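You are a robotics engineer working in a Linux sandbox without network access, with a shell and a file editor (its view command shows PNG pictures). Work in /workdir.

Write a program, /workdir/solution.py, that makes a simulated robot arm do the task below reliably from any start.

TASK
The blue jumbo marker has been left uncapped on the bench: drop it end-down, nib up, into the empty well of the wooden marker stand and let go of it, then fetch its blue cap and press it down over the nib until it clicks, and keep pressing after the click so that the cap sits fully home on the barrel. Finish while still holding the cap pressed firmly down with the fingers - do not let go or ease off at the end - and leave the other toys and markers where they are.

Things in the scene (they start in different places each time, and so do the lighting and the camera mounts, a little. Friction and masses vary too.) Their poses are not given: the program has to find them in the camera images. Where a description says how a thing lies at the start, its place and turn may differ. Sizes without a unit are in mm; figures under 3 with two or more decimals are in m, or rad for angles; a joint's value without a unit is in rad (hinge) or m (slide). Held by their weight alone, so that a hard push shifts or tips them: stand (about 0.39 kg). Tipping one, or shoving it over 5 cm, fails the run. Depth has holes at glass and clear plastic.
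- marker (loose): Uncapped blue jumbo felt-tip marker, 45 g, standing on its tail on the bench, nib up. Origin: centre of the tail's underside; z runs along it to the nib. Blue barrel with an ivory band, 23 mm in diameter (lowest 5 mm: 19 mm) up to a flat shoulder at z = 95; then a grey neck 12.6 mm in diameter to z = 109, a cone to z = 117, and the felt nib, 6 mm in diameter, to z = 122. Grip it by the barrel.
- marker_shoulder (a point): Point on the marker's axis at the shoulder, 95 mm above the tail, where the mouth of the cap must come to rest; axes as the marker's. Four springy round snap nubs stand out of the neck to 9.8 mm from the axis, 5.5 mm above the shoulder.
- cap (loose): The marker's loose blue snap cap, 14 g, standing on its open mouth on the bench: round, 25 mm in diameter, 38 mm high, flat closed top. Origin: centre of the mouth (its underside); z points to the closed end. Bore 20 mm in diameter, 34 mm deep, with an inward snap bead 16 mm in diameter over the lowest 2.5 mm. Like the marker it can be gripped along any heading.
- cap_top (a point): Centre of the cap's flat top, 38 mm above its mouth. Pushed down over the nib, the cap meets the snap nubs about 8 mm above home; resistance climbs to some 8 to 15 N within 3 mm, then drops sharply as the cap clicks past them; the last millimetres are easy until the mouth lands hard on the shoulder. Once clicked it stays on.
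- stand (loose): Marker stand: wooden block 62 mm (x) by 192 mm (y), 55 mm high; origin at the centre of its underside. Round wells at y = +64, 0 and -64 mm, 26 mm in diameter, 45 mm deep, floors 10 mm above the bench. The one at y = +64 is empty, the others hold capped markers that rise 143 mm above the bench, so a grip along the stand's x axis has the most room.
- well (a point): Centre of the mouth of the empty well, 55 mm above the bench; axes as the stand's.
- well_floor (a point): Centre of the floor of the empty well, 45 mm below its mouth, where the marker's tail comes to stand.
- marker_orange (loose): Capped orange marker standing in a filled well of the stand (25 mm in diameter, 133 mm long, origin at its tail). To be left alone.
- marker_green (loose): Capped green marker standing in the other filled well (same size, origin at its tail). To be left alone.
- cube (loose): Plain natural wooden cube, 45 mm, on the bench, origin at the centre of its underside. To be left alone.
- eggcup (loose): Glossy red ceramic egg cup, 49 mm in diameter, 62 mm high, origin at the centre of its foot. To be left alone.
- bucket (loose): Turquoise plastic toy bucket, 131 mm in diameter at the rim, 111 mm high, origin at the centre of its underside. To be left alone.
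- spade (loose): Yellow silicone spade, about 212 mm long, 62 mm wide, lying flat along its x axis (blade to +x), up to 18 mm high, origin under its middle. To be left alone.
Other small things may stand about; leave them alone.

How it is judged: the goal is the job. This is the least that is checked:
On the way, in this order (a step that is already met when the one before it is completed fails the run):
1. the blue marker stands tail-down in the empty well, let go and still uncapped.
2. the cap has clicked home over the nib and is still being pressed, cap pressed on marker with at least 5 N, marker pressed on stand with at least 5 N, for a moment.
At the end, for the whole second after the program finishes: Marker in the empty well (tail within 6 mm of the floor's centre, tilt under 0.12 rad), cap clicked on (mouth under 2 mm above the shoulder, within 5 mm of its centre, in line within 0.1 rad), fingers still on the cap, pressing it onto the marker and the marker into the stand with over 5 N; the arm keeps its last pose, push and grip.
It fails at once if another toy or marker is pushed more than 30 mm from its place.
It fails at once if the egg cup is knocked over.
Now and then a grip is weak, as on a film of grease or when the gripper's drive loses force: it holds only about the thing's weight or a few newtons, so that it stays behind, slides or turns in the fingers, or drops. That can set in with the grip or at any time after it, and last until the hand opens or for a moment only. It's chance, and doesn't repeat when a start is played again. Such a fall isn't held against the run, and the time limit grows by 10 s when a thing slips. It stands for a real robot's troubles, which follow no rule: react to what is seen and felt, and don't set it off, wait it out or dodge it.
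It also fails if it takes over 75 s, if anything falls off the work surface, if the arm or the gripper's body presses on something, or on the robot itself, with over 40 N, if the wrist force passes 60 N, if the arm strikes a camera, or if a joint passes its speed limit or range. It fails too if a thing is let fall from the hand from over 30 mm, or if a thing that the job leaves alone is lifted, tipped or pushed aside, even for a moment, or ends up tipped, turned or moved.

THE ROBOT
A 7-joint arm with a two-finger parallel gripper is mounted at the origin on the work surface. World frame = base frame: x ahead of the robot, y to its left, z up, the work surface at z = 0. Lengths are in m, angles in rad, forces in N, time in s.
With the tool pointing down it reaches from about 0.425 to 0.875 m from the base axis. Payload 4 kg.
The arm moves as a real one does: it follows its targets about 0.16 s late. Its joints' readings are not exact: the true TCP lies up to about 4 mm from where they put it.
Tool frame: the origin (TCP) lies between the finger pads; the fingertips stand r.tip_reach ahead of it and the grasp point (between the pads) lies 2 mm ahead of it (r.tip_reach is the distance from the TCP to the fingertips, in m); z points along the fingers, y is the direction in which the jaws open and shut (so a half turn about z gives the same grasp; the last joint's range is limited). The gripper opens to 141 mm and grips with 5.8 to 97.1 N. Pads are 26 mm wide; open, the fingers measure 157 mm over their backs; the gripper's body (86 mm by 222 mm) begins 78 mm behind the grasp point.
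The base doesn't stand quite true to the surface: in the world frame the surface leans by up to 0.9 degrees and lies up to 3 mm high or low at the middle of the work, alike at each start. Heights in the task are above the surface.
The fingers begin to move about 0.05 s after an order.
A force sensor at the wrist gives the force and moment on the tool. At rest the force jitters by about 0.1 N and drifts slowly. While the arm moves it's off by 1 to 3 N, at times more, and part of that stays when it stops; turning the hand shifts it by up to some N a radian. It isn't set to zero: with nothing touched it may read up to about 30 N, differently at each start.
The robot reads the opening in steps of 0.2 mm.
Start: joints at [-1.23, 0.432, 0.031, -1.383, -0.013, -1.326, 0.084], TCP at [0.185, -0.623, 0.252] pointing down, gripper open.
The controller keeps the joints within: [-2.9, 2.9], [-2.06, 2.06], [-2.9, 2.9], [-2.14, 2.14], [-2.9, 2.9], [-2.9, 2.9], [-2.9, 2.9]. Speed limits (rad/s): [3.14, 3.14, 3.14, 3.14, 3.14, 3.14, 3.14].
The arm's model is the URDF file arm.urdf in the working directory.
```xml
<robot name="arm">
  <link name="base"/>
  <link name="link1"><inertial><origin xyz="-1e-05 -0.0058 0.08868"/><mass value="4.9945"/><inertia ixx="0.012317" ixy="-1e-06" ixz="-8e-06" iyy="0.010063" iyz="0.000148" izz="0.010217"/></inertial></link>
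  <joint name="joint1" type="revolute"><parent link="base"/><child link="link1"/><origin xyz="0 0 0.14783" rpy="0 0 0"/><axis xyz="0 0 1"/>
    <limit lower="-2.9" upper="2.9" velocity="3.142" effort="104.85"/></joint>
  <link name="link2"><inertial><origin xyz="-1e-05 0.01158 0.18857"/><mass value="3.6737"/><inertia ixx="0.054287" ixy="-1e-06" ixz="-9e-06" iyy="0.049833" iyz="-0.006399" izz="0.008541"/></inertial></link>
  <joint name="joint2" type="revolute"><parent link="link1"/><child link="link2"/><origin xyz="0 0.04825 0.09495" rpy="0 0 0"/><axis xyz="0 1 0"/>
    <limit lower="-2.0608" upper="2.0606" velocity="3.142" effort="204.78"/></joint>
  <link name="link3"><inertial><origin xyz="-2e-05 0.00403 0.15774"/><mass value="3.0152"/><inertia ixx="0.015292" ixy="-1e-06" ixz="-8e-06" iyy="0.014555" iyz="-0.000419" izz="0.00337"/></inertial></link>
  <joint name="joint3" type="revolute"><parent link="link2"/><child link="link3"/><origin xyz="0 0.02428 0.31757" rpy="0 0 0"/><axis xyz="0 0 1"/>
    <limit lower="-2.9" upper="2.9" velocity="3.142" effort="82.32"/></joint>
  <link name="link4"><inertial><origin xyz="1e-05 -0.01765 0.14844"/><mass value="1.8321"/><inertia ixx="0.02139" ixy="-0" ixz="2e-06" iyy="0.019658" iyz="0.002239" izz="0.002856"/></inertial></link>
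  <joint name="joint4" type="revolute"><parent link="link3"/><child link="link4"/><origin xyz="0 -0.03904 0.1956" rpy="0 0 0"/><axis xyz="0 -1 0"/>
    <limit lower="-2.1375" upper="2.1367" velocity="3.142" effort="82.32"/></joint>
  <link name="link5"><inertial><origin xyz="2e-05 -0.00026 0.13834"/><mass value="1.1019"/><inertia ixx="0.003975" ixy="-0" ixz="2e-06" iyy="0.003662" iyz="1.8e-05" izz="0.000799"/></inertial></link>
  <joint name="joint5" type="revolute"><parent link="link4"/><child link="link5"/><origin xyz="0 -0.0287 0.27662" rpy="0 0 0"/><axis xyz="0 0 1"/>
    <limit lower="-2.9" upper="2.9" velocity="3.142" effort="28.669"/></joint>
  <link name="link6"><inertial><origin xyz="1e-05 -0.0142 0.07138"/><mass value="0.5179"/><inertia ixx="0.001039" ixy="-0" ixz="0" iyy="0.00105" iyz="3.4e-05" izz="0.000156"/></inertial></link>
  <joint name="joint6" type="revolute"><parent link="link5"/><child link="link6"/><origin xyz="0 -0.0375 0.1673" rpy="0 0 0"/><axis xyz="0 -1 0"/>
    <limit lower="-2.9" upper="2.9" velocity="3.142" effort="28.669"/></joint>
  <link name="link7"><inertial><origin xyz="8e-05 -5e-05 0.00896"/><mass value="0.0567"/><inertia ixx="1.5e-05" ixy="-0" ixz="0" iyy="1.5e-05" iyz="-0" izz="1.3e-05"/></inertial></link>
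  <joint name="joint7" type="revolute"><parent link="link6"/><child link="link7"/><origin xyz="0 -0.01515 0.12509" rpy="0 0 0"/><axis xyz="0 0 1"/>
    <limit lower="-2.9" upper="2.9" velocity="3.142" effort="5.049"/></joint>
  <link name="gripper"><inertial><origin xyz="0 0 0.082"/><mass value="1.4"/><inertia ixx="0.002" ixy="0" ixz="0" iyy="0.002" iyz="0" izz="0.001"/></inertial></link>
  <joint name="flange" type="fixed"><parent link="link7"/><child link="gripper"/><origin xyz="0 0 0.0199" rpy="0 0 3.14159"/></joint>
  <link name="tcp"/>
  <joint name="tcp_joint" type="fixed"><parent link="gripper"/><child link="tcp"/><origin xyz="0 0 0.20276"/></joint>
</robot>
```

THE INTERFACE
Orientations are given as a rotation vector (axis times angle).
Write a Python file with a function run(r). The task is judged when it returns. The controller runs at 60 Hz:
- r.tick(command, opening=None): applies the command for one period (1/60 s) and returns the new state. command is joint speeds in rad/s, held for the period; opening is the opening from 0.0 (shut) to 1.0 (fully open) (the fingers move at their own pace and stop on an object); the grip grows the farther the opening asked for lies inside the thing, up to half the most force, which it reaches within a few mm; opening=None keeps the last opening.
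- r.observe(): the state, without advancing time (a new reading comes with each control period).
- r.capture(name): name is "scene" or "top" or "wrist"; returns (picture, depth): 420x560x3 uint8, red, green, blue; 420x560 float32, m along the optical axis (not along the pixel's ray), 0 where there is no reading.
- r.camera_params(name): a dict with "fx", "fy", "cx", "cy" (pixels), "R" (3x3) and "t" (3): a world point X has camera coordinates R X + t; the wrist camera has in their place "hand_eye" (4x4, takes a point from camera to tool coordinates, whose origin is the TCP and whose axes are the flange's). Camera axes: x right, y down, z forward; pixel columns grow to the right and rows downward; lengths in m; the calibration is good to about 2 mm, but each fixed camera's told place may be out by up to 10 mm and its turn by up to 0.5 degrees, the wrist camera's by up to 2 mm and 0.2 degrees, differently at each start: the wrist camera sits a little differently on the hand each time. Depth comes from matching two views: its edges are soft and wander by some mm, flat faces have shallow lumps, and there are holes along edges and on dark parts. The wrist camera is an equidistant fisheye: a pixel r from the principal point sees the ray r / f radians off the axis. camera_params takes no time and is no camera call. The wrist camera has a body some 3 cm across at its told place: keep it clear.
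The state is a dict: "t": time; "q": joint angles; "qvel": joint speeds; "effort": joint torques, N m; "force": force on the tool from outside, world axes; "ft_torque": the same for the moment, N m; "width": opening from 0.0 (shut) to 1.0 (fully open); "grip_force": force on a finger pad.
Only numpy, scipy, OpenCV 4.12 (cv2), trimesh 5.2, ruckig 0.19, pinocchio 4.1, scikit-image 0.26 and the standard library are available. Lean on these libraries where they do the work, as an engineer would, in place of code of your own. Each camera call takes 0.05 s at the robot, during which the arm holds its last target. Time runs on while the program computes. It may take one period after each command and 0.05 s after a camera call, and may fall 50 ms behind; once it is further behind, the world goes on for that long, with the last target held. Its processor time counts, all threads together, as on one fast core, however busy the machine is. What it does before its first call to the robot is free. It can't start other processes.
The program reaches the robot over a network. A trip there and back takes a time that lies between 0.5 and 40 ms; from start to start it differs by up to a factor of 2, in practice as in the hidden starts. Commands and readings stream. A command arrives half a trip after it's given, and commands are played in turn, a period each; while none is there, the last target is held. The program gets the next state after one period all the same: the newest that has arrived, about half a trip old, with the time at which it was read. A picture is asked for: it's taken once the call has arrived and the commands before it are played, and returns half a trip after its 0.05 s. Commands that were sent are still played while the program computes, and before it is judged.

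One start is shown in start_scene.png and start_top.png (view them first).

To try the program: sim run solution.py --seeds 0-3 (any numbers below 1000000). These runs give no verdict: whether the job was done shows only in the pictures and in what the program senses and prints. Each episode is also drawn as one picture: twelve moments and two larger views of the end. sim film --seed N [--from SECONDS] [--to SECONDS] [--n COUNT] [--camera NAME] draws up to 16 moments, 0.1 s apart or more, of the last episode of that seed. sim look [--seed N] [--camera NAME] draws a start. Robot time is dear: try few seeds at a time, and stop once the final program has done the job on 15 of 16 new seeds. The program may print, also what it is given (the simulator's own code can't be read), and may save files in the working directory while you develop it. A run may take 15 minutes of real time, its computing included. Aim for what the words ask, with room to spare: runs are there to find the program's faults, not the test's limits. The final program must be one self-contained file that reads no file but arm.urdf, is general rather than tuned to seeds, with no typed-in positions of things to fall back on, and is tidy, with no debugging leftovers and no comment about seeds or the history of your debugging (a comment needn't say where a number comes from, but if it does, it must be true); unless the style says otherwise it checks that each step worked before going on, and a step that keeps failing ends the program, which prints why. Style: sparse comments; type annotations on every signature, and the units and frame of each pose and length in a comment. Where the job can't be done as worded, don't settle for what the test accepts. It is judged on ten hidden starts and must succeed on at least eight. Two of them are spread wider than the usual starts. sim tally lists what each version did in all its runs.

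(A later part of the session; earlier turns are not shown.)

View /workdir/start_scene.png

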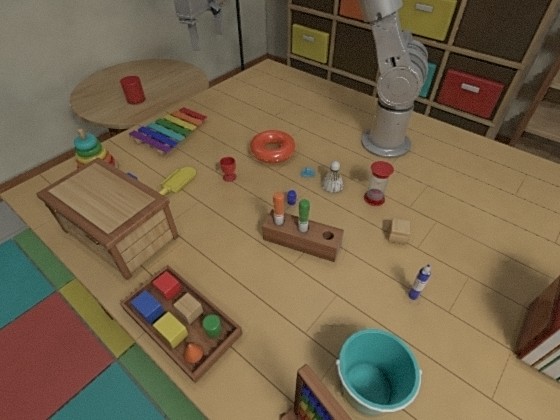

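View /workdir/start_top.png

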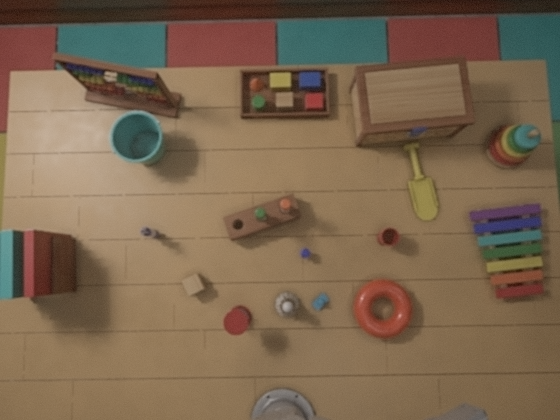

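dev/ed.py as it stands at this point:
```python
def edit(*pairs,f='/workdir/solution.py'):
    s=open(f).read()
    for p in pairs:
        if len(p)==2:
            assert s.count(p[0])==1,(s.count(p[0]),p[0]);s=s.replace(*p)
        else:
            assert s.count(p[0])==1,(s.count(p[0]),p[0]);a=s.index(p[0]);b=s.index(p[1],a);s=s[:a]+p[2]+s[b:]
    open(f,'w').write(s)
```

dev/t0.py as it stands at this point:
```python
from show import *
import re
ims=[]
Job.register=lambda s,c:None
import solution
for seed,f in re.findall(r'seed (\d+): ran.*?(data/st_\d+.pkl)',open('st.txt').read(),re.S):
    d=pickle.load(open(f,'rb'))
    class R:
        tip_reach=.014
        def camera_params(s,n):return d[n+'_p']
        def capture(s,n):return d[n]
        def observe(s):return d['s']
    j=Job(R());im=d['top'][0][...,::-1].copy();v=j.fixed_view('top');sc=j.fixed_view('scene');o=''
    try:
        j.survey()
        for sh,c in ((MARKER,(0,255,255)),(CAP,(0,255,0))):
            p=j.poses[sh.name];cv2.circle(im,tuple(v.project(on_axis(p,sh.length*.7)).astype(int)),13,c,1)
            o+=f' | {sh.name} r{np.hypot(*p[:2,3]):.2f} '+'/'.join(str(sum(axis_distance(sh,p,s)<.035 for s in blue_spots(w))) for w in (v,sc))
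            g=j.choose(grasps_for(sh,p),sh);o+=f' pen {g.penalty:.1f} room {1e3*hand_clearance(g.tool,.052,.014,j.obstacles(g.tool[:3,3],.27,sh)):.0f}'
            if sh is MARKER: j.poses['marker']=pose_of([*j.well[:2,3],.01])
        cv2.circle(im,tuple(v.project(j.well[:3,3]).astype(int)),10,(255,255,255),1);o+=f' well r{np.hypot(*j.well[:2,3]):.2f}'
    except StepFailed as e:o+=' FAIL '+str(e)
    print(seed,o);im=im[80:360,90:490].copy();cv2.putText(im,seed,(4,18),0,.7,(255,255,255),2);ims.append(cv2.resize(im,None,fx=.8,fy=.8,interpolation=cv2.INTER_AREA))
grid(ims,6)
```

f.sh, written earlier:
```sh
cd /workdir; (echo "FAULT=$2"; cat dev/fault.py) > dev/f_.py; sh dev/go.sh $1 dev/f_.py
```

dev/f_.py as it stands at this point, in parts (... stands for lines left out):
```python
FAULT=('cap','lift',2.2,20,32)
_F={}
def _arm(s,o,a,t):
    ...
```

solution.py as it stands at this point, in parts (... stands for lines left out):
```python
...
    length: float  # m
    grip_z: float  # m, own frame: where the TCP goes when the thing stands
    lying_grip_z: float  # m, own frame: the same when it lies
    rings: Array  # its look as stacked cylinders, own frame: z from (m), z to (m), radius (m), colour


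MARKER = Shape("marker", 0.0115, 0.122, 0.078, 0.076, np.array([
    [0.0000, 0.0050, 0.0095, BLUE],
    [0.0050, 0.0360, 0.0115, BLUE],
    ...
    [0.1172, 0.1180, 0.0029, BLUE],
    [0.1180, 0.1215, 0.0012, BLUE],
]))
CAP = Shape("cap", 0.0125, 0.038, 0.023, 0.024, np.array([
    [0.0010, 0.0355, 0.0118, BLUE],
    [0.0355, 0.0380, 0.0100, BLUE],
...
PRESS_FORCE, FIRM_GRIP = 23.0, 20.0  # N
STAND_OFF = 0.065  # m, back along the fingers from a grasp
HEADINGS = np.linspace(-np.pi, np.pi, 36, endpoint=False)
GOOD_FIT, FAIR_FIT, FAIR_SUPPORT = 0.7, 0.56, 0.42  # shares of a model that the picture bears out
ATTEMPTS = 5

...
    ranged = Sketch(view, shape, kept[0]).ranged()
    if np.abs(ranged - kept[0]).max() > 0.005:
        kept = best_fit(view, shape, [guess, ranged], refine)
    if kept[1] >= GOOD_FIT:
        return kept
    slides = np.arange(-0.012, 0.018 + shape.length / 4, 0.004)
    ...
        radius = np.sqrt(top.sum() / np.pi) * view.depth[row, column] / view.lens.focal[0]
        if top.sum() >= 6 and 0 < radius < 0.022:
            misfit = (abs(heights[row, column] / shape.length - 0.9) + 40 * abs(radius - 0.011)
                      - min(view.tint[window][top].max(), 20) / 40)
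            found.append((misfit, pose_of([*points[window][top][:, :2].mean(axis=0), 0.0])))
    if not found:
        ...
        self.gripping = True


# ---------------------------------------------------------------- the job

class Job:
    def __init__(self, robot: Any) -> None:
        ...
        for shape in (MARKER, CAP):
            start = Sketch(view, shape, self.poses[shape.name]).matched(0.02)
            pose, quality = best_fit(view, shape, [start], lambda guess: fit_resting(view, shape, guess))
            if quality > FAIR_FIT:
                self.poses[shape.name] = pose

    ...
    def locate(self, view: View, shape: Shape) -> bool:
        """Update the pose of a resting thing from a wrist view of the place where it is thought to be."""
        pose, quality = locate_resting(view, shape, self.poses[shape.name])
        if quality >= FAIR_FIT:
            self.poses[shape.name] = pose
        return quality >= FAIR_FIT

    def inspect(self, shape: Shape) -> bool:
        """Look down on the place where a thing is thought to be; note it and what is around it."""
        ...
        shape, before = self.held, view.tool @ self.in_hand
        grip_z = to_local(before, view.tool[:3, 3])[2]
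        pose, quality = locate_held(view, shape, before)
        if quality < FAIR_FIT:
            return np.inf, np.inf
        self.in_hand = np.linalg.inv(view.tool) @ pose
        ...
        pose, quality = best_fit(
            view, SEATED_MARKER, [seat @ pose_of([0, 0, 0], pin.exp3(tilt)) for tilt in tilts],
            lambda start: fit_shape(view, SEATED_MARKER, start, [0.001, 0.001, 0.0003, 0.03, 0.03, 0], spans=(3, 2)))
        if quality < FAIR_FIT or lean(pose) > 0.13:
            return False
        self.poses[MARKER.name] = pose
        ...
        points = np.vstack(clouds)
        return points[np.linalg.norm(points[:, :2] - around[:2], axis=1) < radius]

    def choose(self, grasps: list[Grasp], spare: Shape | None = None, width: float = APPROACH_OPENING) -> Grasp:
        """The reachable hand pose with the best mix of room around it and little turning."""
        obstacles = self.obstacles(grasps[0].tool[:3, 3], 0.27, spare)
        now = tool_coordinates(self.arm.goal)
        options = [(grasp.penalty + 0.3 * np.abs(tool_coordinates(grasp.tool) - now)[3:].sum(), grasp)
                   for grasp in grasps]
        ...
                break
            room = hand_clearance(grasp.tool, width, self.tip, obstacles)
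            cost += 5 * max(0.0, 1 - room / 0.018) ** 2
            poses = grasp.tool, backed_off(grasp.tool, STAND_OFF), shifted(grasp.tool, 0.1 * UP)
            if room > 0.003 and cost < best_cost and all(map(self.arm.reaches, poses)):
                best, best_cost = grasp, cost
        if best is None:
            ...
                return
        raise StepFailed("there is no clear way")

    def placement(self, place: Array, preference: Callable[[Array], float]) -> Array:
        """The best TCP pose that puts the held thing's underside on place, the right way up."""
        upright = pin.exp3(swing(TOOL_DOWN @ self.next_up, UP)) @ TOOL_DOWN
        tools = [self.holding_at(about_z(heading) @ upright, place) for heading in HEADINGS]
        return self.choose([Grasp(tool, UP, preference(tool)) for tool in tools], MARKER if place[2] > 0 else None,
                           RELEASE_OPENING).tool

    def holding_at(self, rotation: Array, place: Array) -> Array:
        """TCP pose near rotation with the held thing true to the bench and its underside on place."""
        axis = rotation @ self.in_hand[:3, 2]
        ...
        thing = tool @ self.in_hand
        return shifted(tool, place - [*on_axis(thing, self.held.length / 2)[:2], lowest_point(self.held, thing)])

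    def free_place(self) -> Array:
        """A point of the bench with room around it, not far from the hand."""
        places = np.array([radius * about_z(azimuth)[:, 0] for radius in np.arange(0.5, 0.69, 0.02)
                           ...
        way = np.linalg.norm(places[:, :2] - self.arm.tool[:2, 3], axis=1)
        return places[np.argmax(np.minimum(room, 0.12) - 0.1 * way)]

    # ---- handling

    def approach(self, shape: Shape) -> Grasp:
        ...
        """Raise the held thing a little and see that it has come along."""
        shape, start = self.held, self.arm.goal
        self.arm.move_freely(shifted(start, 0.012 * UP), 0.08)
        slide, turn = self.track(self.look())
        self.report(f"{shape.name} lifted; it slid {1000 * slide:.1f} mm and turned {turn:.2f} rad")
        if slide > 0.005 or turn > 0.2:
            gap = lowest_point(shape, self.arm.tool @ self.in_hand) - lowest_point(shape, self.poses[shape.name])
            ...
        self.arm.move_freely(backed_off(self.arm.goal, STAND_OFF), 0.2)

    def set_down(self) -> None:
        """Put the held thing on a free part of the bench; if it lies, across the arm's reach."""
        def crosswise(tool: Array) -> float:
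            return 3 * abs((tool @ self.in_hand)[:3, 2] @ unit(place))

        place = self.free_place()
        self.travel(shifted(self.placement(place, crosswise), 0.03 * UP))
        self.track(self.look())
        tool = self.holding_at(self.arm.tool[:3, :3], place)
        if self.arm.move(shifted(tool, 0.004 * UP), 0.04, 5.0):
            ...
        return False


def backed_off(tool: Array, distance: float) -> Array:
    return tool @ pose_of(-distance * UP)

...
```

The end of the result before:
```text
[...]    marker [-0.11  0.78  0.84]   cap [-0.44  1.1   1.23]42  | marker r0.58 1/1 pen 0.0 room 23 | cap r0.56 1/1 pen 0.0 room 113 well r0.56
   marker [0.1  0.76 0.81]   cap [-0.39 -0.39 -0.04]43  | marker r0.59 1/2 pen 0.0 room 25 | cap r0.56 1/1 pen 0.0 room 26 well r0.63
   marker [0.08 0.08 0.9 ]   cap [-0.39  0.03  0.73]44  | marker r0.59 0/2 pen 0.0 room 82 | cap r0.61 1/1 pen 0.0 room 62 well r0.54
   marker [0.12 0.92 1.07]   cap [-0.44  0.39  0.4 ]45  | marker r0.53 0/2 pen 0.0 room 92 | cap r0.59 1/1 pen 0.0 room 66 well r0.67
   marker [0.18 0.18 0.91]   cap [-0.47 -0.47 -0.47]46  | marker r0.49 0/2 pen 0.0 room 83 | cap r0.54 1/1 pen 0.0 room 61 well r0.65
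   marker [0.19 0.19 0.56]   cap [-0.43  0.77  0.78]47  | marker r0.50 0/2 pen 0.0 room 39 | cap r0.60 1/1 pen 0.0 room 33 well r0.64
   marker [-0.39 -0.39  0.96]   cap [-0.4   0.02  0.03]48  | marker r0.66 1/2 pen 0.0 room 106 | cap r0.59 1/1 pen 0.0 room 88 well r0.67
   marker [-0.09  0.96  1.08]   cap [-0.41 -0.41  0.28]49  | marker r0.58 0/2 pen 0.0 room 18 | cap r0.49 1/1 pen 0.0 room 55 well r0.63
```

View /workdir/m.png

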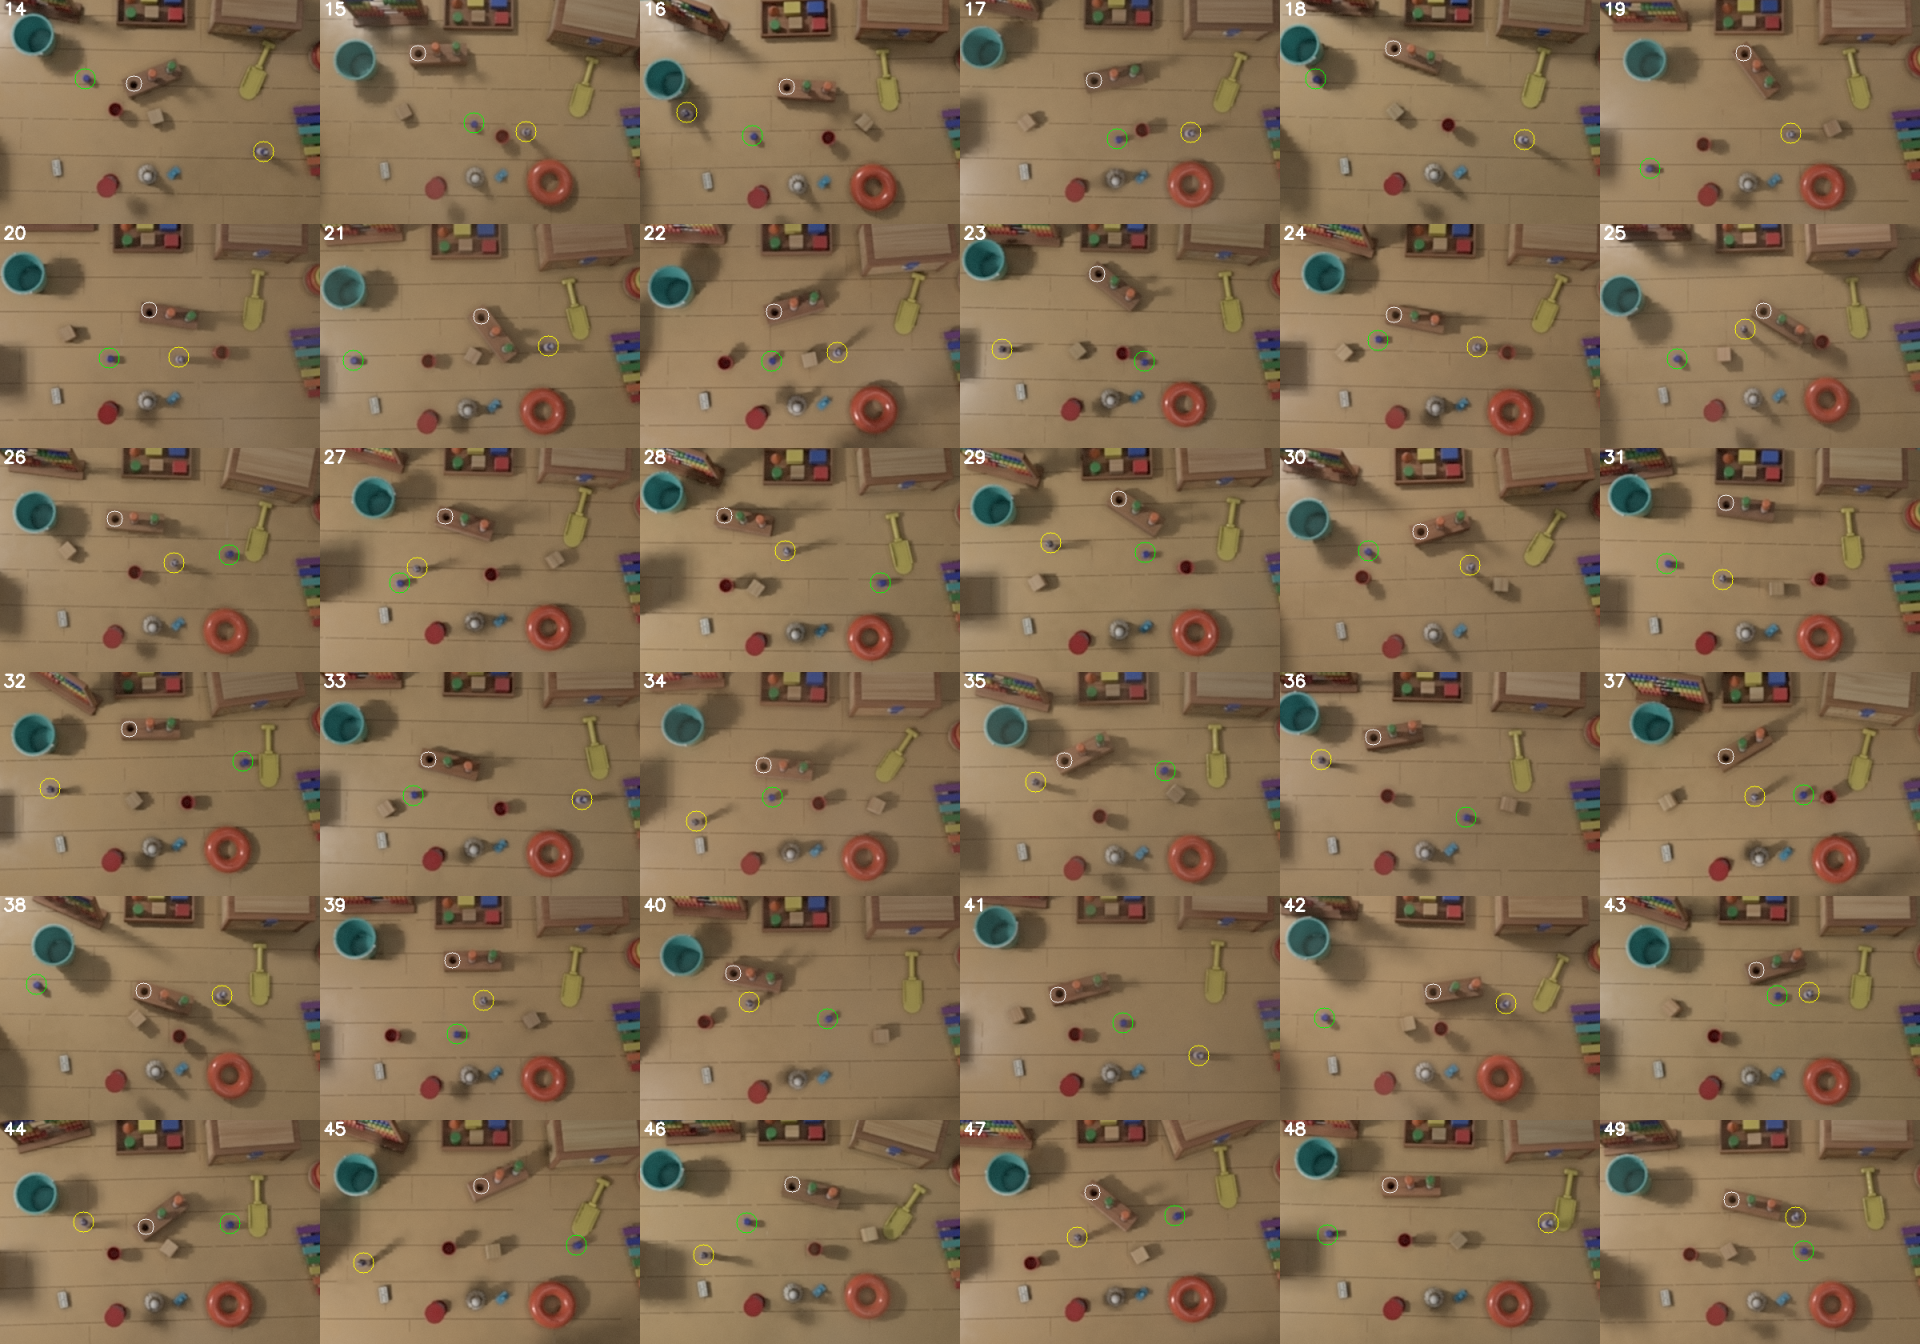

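```bash
cd /workdir; cat > dev/e8.py <<'E'
from ed import edit
edit(
('''                      - min(view.tint[window][top].max(), 20) / 40)''','''                      + np.mean(heights[window] > 0.012) - min(view.tint[window][top].max(), 20) / 40)'''),
('''    rings: Array  #''','''    least_fit: float  # quality (0 to 1) below which a fit is not believed
    rings: Array  #'''),
('0.078, 0.076, np','0.078, 0.076, 0.55, np'),('0.023, 0.024, np','0.023, 0.024, 0.66, np'),
('GOOD_FIT, FAIR_FIT, FAIR_SUPPORT = 0.7, 0.56, 0.42','GOOD_FIT, FAIR_SUPPORT = 0.7, 0.35'),
('    if kept[1] >= GOOD_FIT:','    if kept[1] >= (GOOD_FIT if lean(guess) < 1.0 else shape.least_fit):'),
('if quality > FAIR_FIT:','if quality > shape.least_fit:'),
('''        if quality >= FAIR_FIT:
            self.poses[shape.name] = pose
        return quality >= FAIR_FIT
''','''        barrel = MARKER._replace(length=SHOULDER_Z - 0.01)
        on_barrel = shape is CAP and axis_distance(barrel, self.poses[MARKER.name], on_axis(pose, CAP.length / 2)) < 0.018
        if quality < shape.least_fit or on_barrel:
            return False
        self.poses[shape.name] = pose
        return True
'''),
('if quality < FAIR_FIT or lean','if quality < MARKER.least_fit or lean'),
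('if quality < FAIR_FIT:','if quality < shape.least_fit:'),
('''        obstacles = self.obstacles(grasps[0].tool[:3, 3], 0.27, spare)
''','''        obstacles = self.obstacles(grasps[0].tool[:3, 3], 0.3, spare)
        if spare is not None and spare is not self.held and lean(self.poses[spare.name]) > 1.0:
            obstacles = obstacles[obstacles[:, 2] > lowest_point(spare, self.poses[spare.name]) + 0.01]
'''),
('''            poses = grasp.tool, backed_off(grasp.tool, STAND_OFF), shifted(grasp.tool, 0.1 * UP)
''',''),
('all(map(self.arm.reaches, poses))','self.can_work_at(grasp.tool)'),
('    def choose(','''    def can_work_at(self, tool: Array) -> bool:
        return all(map(self.arm.reaches, (tool, backed_off(tool, STAND_OFF), shifted(tool, 0.1 * UP))))

    def choose('''),
('''        """The best TCP pose that puts''','    def holding_at','''        """The best TCP pose that puts the held thing's underside on place, the right way up."""
        upright = pin.exp3(swing(TOOL_DOWN @ self.next_up, UP)) @ TOOL_DOWN
        tools = [self.holding_at(about_z(heading) @ upright, place) for heading in HEADINGS]
        spare = MARKER if place[2] > 0 else None
        return self.choose([Grasp(tool, UP, penalty(tool)) for tool in tools], spare, RELEASE_OPENING).tool

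'''),('preference: Callable','penalty: Callable'),
('    def free_place','    # ---- handling','''    def free_placement(self) -> tuple[Array, Array]:
        """A roomy point of the bench near the hand, and the TCP pose that sets the held thing down there."""
        def dead_end(tool: Array) -> float:
            thing = tool @ self.in_hand
            if lean(thing) < 0.3:
                return 0.0
            fits = any(hand_clearance(grasp.tool, APPROACH_OPENING, self.tip, obstacles) > 0.015
                       and self.can_work_at(grasp.tool) for grasp in righting_grasps(self.held, thing))
            return 0.0 if fits else np.inf

        places = np.array([radius * about_z(azimuth)[:, 0] for radius in np.arange(0.5, 0.69, 0.02)
                           for azimuth in np.arange(-0.7, 0.9, 0.04)])
        room = cKDTree(self.obstacles(np.zeros(3), 1.0)[:, :2]).query(places[:, :2])[0]
        merit = np.minimum(room, 0.11) - 0.1 * np.linalg.norm(places[:, :2] - self.arm.tool[:2, 3], axis=1)
        places = places[np.argsort(-merit)][room[np.argsort(-merit)] > self.held.length / 2 + 0.015]
        while len(places):
            obstacles = self.obstacles(places[0], 0.3)
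            try:
                return places[0], self.placement(places[0], dead_end)
            except StepFailed:
                places = places[np.linalg.norm(places - places[0], axis=1) > 0.08]
        raise StepFailed(f"there is no room to set the {self.held.name} down")

'''),
('''        """Put the held thing on a free''','''        self.track(self.look())
        tool = self.holding_at''','''        place, tool = self.free_placement()
        self.travel(shifted(tool, 0.03 * UP))
'''),
('def backed_off','def run(',''),
('''# ---------------------------------------------------------------- the job
''','''# ---------------------------------------------------------------- grasps

def backed_off(tool: Array, distance: float) -> Array:
    return tool @ pose_of(-distance * UP)


def slanted_grasps(position: Array, level: Array, slant: float, next_up: Array, penalty: float) -> list[Grasp]:
    """The two grasps at position with the hand leaning by slant towards the unit vector level."""
    ahead, jaws = -np.cos(slant) * UP - np.sin(slant) * level, np.cross(level, UP)
    return [Grasp(pose_of(position, np.c_[np.cross(y, ahead), y, ahead]), next_up, penalty + extra)
            for y, extra in ((jaws, 0.0), (-jaws, 0.5))]


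def righting_grasps(shape: Shape, pose: Array) -> list[Grasp]:
    """Grasps of a lying thing from which a quarter turn of the hand stands it up."""
    position = on_axis(pose, shape.lying_grip_z) + (LOWEST_TCP - shape.radius) * UP
    return slanted_grasps(position, unit(pose[:3, 2] * [1, 1, 0]), max(0.0, lean(pose) - np.pi / 4), pose[:3, 2], 0.0)


def grasps_for(shape: Shape, pose: Array) -> list[Grasp]:
    """Ways to take a thing that stands, that is upside down, or that lies."""
    if lean(pose) < 0.3:
        position = on_axis(pose, shape.grip_z)
        return [Grasp(pose_of(position, about_z(heading) @ TOOL_DOWN @ about_y(slant)), UP, 10 * abs(slant))
                for heading in HEADINGS for slant in (0.0, 0.15, -0.15, 0.27, -0.27, 0.42, -0.42)]
    offset = LOWEST_TCP - shape.radius
    if lean(pose) > np.pi - 0.3:
        centre = on_axis(pose, shape.length - shape.lying_grip_z)
        return sum((slanted_grasps(centre + offset * level, level, np.pi / 4, level, 0.0) for level in circle(18)), [])
    axis = pose[:3, 2]
    level, sideways = unit(axis * [1, 1, 0]), unit(UP - axis * axis[2])
    relocating = [slanted_grasps(on_axis(pose, z) + offset * UP, level, slant, sideways, 4.0 + abs(slant) + rank)
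                  for rank, z in enumerate((0.055, 0.08, 0.02) if shape is MARKER else (0.019,))
                  for slant in np.linspace(-0.9, 0.9, 7)]
    return sum(relocating, righting_grasps(shape, pose))


# ---------------------------------------------------------------- the job
'''),
)
E
python dev/e8.py; grep -n FAIR_FIT solution.py; python dev/t0.py | awk '{print $1,$4,$5,$12,$13}' | tr '\n' ';'; sh dev/f.sh 11 "('marker','lift',1.6,20,32)"; sh dev/f.sh 13,14 "('cap','lift',2.2,20,32)"
```

```text
14 r0.53 1/2 r0.63 1/1;15 r0.47 0/2 r0.47 1/1;16 r0.62 1/2 r0.47 1/1;17 r0.50 0/2 r0.41 1/1;18 r0.51 1/2 r0.72 1/1;19 r0.48 0/2 r0.46 1/1;20 r0.45 0/2 r0.44 1/1;21 r0.56 1/2 r0.59 1/1;22 r0.48 1/2 r0.44 1/1;23 r0.55 0/2 r0.44 1/1;24 r0.49 0/2 r0.53 1/1;25 r0.51 0/2 r0.48 1/1;26 r0.49 0/2 r0.58 1/1;27 r0.50 0/2 r0.48 1/1;28 r0.55 0/2 r0.54 1/1;29 r0.60 0/2 r0.55 1/1;30 r0.51 0/2 r0.59 1/1;31 r0.47 0/2 r0.58 1/1;32 r0.57 0/2 r0.64 1/1;33 r0.57 1/2 r0.49 1/1;34 r0.47 0/1 r0.47 1/1;35 r0.57 0/2 r0.59 1/1;36 r0.65 0/2 r0.43 1/1;37 r0.49 0/2 r0.52 1/1;38 r0.58 0/2 r0.69 1/1;39 r0.54 0/2 r0.43 1/1;40 r0.55 0/2 r0.49 1/1;41 r0.44 0/2 r0.45 1/1;42 r0.58 1/1 r0.56 1/1;43 r0.59 1/2 r0.56 1/1;44 r0.59 0/2 r0.61 1/1;45 r0.53 0/2 r0.59 1/1;46 r0.49 0/2 r0.54 1/1;47 r0.50 0/2 r0.60 1/1;48 r0.66 1/2 r0.59 1/1;49 r0.58 0/2 r0.49 1/1;seed 11: ran (73.43 s, 0.74 s of it while the program computed)
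  peaks (forces smoothed over 0.04 s; joint_speed as a share of its limit): {'wrist_N': 6.56, 'joint_speed': 0.57}
  printed:
      1.2 s  wrist camera corrected by +0.7 mm
              well [696.5  11.1] [3.4 0.5] 0.9
      5.9 s     #4 locate marker [438.2 168.8   0. ] [  0.   0. 100.] True q0.86 q0.96 q0.83
      9.7 s     #5 track marker [438.2 168.9  10.9] [  0.   -0.2 100. ] hand[-0.  -0.2 78.7] [-0.   0.3] q0.84
      9.7 s  marker lifted; it slid 0.7 mm and turned 0.00 rad
    FAULT 11.2583
     11.9 s  seat_marker: nothing is left between the fingers
     15.5 s     #9 locate marker [628.1 132.9  11.5] [ 96.8 -25.3   0. ] True q0.33 q0.82
     17.3 s     #10 locate marker [626.4 135.1  11.5] [ 96.9 -24.6   0. ] True q0.74
     20.0 s  seat_marker: poor grip: 23.0 mm wide, 3 N
     23.0 s     #11 locate marker [626.3 134.2  11.5] [ 96.8 -25.1   0. ] True q0.74
     26.5 s     #12 track marker [626.1 133.8  23.8] [ 96.8 -25.1  -1. ] hand[-55.1   0.5   9.5] [100.   0.] q0.72
     26.5 s  marker lifted; it slid 0.5 mm and turned 0.01 rad
     29.8 s     #13 track marker [486.2 358.4  41.7] [ 19.3 -98.1  -0.1] hand[-55.    1.4   9.3] [100.  -2.] q0.69
     34.7 s     #14 locate marker [484.5 356.5  11.5] [ 18.  -98.4   0. ] True q0.75
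     38.2 s     #15 track marker [484.6 358.4  22.4] [ 17.5 -98.4   1.2] hand[-48.7   0.1  63.6] [69.9  0.1] q0.78
     38.2 s  marker lifted; it slid 1.4 mm and turned 0.01 rad
     41.5 s     #16 track marker [498.2 298.1  31.6] [  1.6  -0.5 100. ] hand[-49.4   0.3  63.9] [70.3 -0.2] q0.83
     46.8 s     #17 locate marker [495.5 300.1   0. ] [  0.   0. 100.] True q0.74
     50.5 s     #18 track marker [495.7 300.2  11.2] [ -0.4   0.1 100. ] hand[-0.  -0.3 78.4] [-0.2  0.3] q0.77
     50.5 s  marker lifted; it slid 0.4 mm and turned 0.00 rad
     54.4 s     #19 track marker [681.9   3.9  90.2] [  0.3   0.1 100. ] hand[-0.3 -0.  78.7] [0.1 0.1] q0.87
              well [698.7  12.8] [2.1 1.7] 0.8
     55.4 s     #20 track marker [699.3  10.5  61.8] [ -0.5  -0.1 100. ] hand[ 0.  -0.  79.1] [-0.3 -0. ] q0.82
     60.0 s     #21 seated marker [698.6  12.8  10. ] [ -0.4   0.6 100. ] True q0.88
     60.0 s  marker stands in the well, leaning 0.007 rad
     63.0 s     #22 locate cap [521.6 174.4   0. ] [  0.   0. 100.] True q0.95
     66.3 s     #23 track cap [521.7 174.3  11.2] [ -0.1  -0.  100. ] hand[ 0.1  0.1 23.2] [-0.1 -0. ] q0.96
     66.3 s  cap lifted; it slid 0.4 mm and turned 0.00 rad
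     70.3 s     #24 track cap [685.4   2.4 163.2] [ -0.2  -0.2 100. ] hand[ 0.1  0.2 23.4] [-0.3 -0. ] q0.92
     70.3 s     #24 seated marker [698.4  12.6  10. ] [  0.2   0.  100. ] True q0.86
    ^^^^^^^^^^^^^^^^^^^^^^^^^^^^^^^^^^^
      File "/workdir/dev/cur.py", line 1336, in _t2
        return _tick(s,c,o)
      File "/workdir/dev/cur.py", line 1289, in tick
        if _D['log'] and _D['log'][-1]['t']>TMAX: raise TimeoutError
                                                  ^^^^^^^^^^^^^^^^^^
    TimeoutError
    
    saved 11431
seed 11 drawn, picture: /workdir/pics/film_62_11.png
1 run
seed 13: ran (37.06 s, 1.2 s of it while the program computed)
  peaks (forces smoothed over 0.04 s; joint_speed as a share of its limit): {'wrist_N': 4.02, 'joint_speed': 0.29}
  printed:
      1.2 s  wrist camera corrected by +0.0 mm
              well [702.9  75.8] [2.3 1.4] 0.93
      5.5 s     #4 locate marker [430.8 -31.4   0. ] [  0.   0. 100.] True q0.02 q0.91 q0.84
      6.5 s     #5 locate marker [430.9 -31.7   0. ] [  0.   0. 100.] True q0.87
     10.2 s     #6 track marker [430.8 -32.   12.7] [ -0.1   0.4 100. ] hand[11.6  0.5 76.7] [-15.1  -0.4] q0.77
     10.2 s  marker lifted; it slid 0.6 mm and turned 0.00 rad
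     14.8 s     #7 track marker [686.9  69.7  87.5] [  0.5   0.  100. ] hand[11.4  0.5 77.7] [-14.7  -0.5] q0.73
              well [704.7  77.1] [1.8 1.3] 0.91
     15.8 s     #8 track marker [704.6  76.5  62.4] [  0.   -0.2 100. ] hand[11.4  0.3 77.8] [-14.7  -0.2] q0.74
     20.5 s     #9 seated marker [704.6  77.   10. ] [  0.6   0.8 100. ] True q0.85
     20.5 s  marker stands in the well, leaning 0.011 rad
     23.6 s     #10 locate cap [480.7 272.2   0. ] [  0.   0. 100.] True q0.93
     27.0 s     #11 track cap [480.7 272.2  12. ] [  0.1   0.1 100. ] hand[ 0.   0.  22.7] [ 0.2 -0. ] q0.96
     27.0 s  cap lifted; it slid 0.2 mm and turned 0.00 rad
    FAULT 29.224999999999998
     29.8 s  fit_cap: nothing is left between the fingers
     31.2 s     #12 locate cap [710.   84.9 105. ] [  0.   0. 100.] False q0.64 q0.64 q0.42
     34.5 s     #16 locate cap [780.7 132.4  12.5] [-27.9 -96.    0. ] True q0.38 q0.97
     34.5 s  fit_cap: no hand pose there is both clear and within reach
     35.1 s  fit_cap: no hand pose there is both clear and within reach
     35.4 s  fit_cap: no hand pose there is both clear and within reach
     35.6 s  fit_cap: no hand pose there is both clear and within reach
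     35.6 s  giving up: fit_cap failed 5 times
    saved 36191
seed 14: ran (39.65 s, 0.67 s of it while the program computed)
  peaks (forces smoothed over 0.04 s; joint_speed as a share of its limit): {'wrist_N': 4.4, 'joint_speed': 0.3}
  printed:
      1.2 s  wrist camera corrected by +0.6 mm
              well [579.3  32.4] [-1.4 -0.5] 0.77
      5.5 s     #4 locate marker [ 372.6 -377.9    0. ] [  0.   0. 100.] True q0.91 q0.95 q0.72
      9.2 s     #5 track marker [ 372.2 -378.    10.5] [ -0.7  -1.  100. ] hand[ 0.2 -1.1 79.7] [0.2 1.3] q0.80
      9.2 s  marker lifted; it slid 2.2 mm and turned 0.01 rad
     14.7 s     #6 track marker [581.9  15.5  89.4] [  0.   -0.3 100. ] hand[ 0.1 -1.4 80.1] [0.2 1.6] q0.89
              well [580.4  31.9] [ 1.1 -0.5] 0.87
     16.3 s     #7 track marker [580.6  31.8  62.1] [ -0.1   0.1 100. ] hand[ 0.1 -1.3 80.2] [0.3 1.5] q0.89
     20.9 s     #8 seated marker [580.4  31.4  10. ] [ -0.2   1.  100. ] True q0.90
     20.9 s  marker stands in the well, leaning 0.010 rad
     23.8 s     #9 locate cap [603.5 191.    0. ] [  0.   0. 100.] True q0.94
     27.2 s     #10 track cap [603.4 190.9  11.7] [ -0.    0.1 100. ] hand[ 0.2  0.  23.1] [-0. -0.] q0.91
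     27.2 s  cap lifted; it slid 0.4 mm and turned 0.00 rad
    FAULT 29.366699999999998
     30.0 s  fit_cap: nothing is left between the fingers
     37.1 s  fit_cap: the cap is not to be found
     37.5 s  fit_cap: no hand pose there is both clear and within reach
     37.9 s  fit_cap: no hand pose there is both clear and within reach
     38.2 s  fit_cap: no hand pose there is both clear and within reach
     38.2 s  giving up: fit_cap failed 5 times
    saved 20308
seed 13 drawn, picture: /workdir/pics/film_64_13.png
seed 14 drawn, picture: /workdir/pics/film_64_14.png
2 run
```

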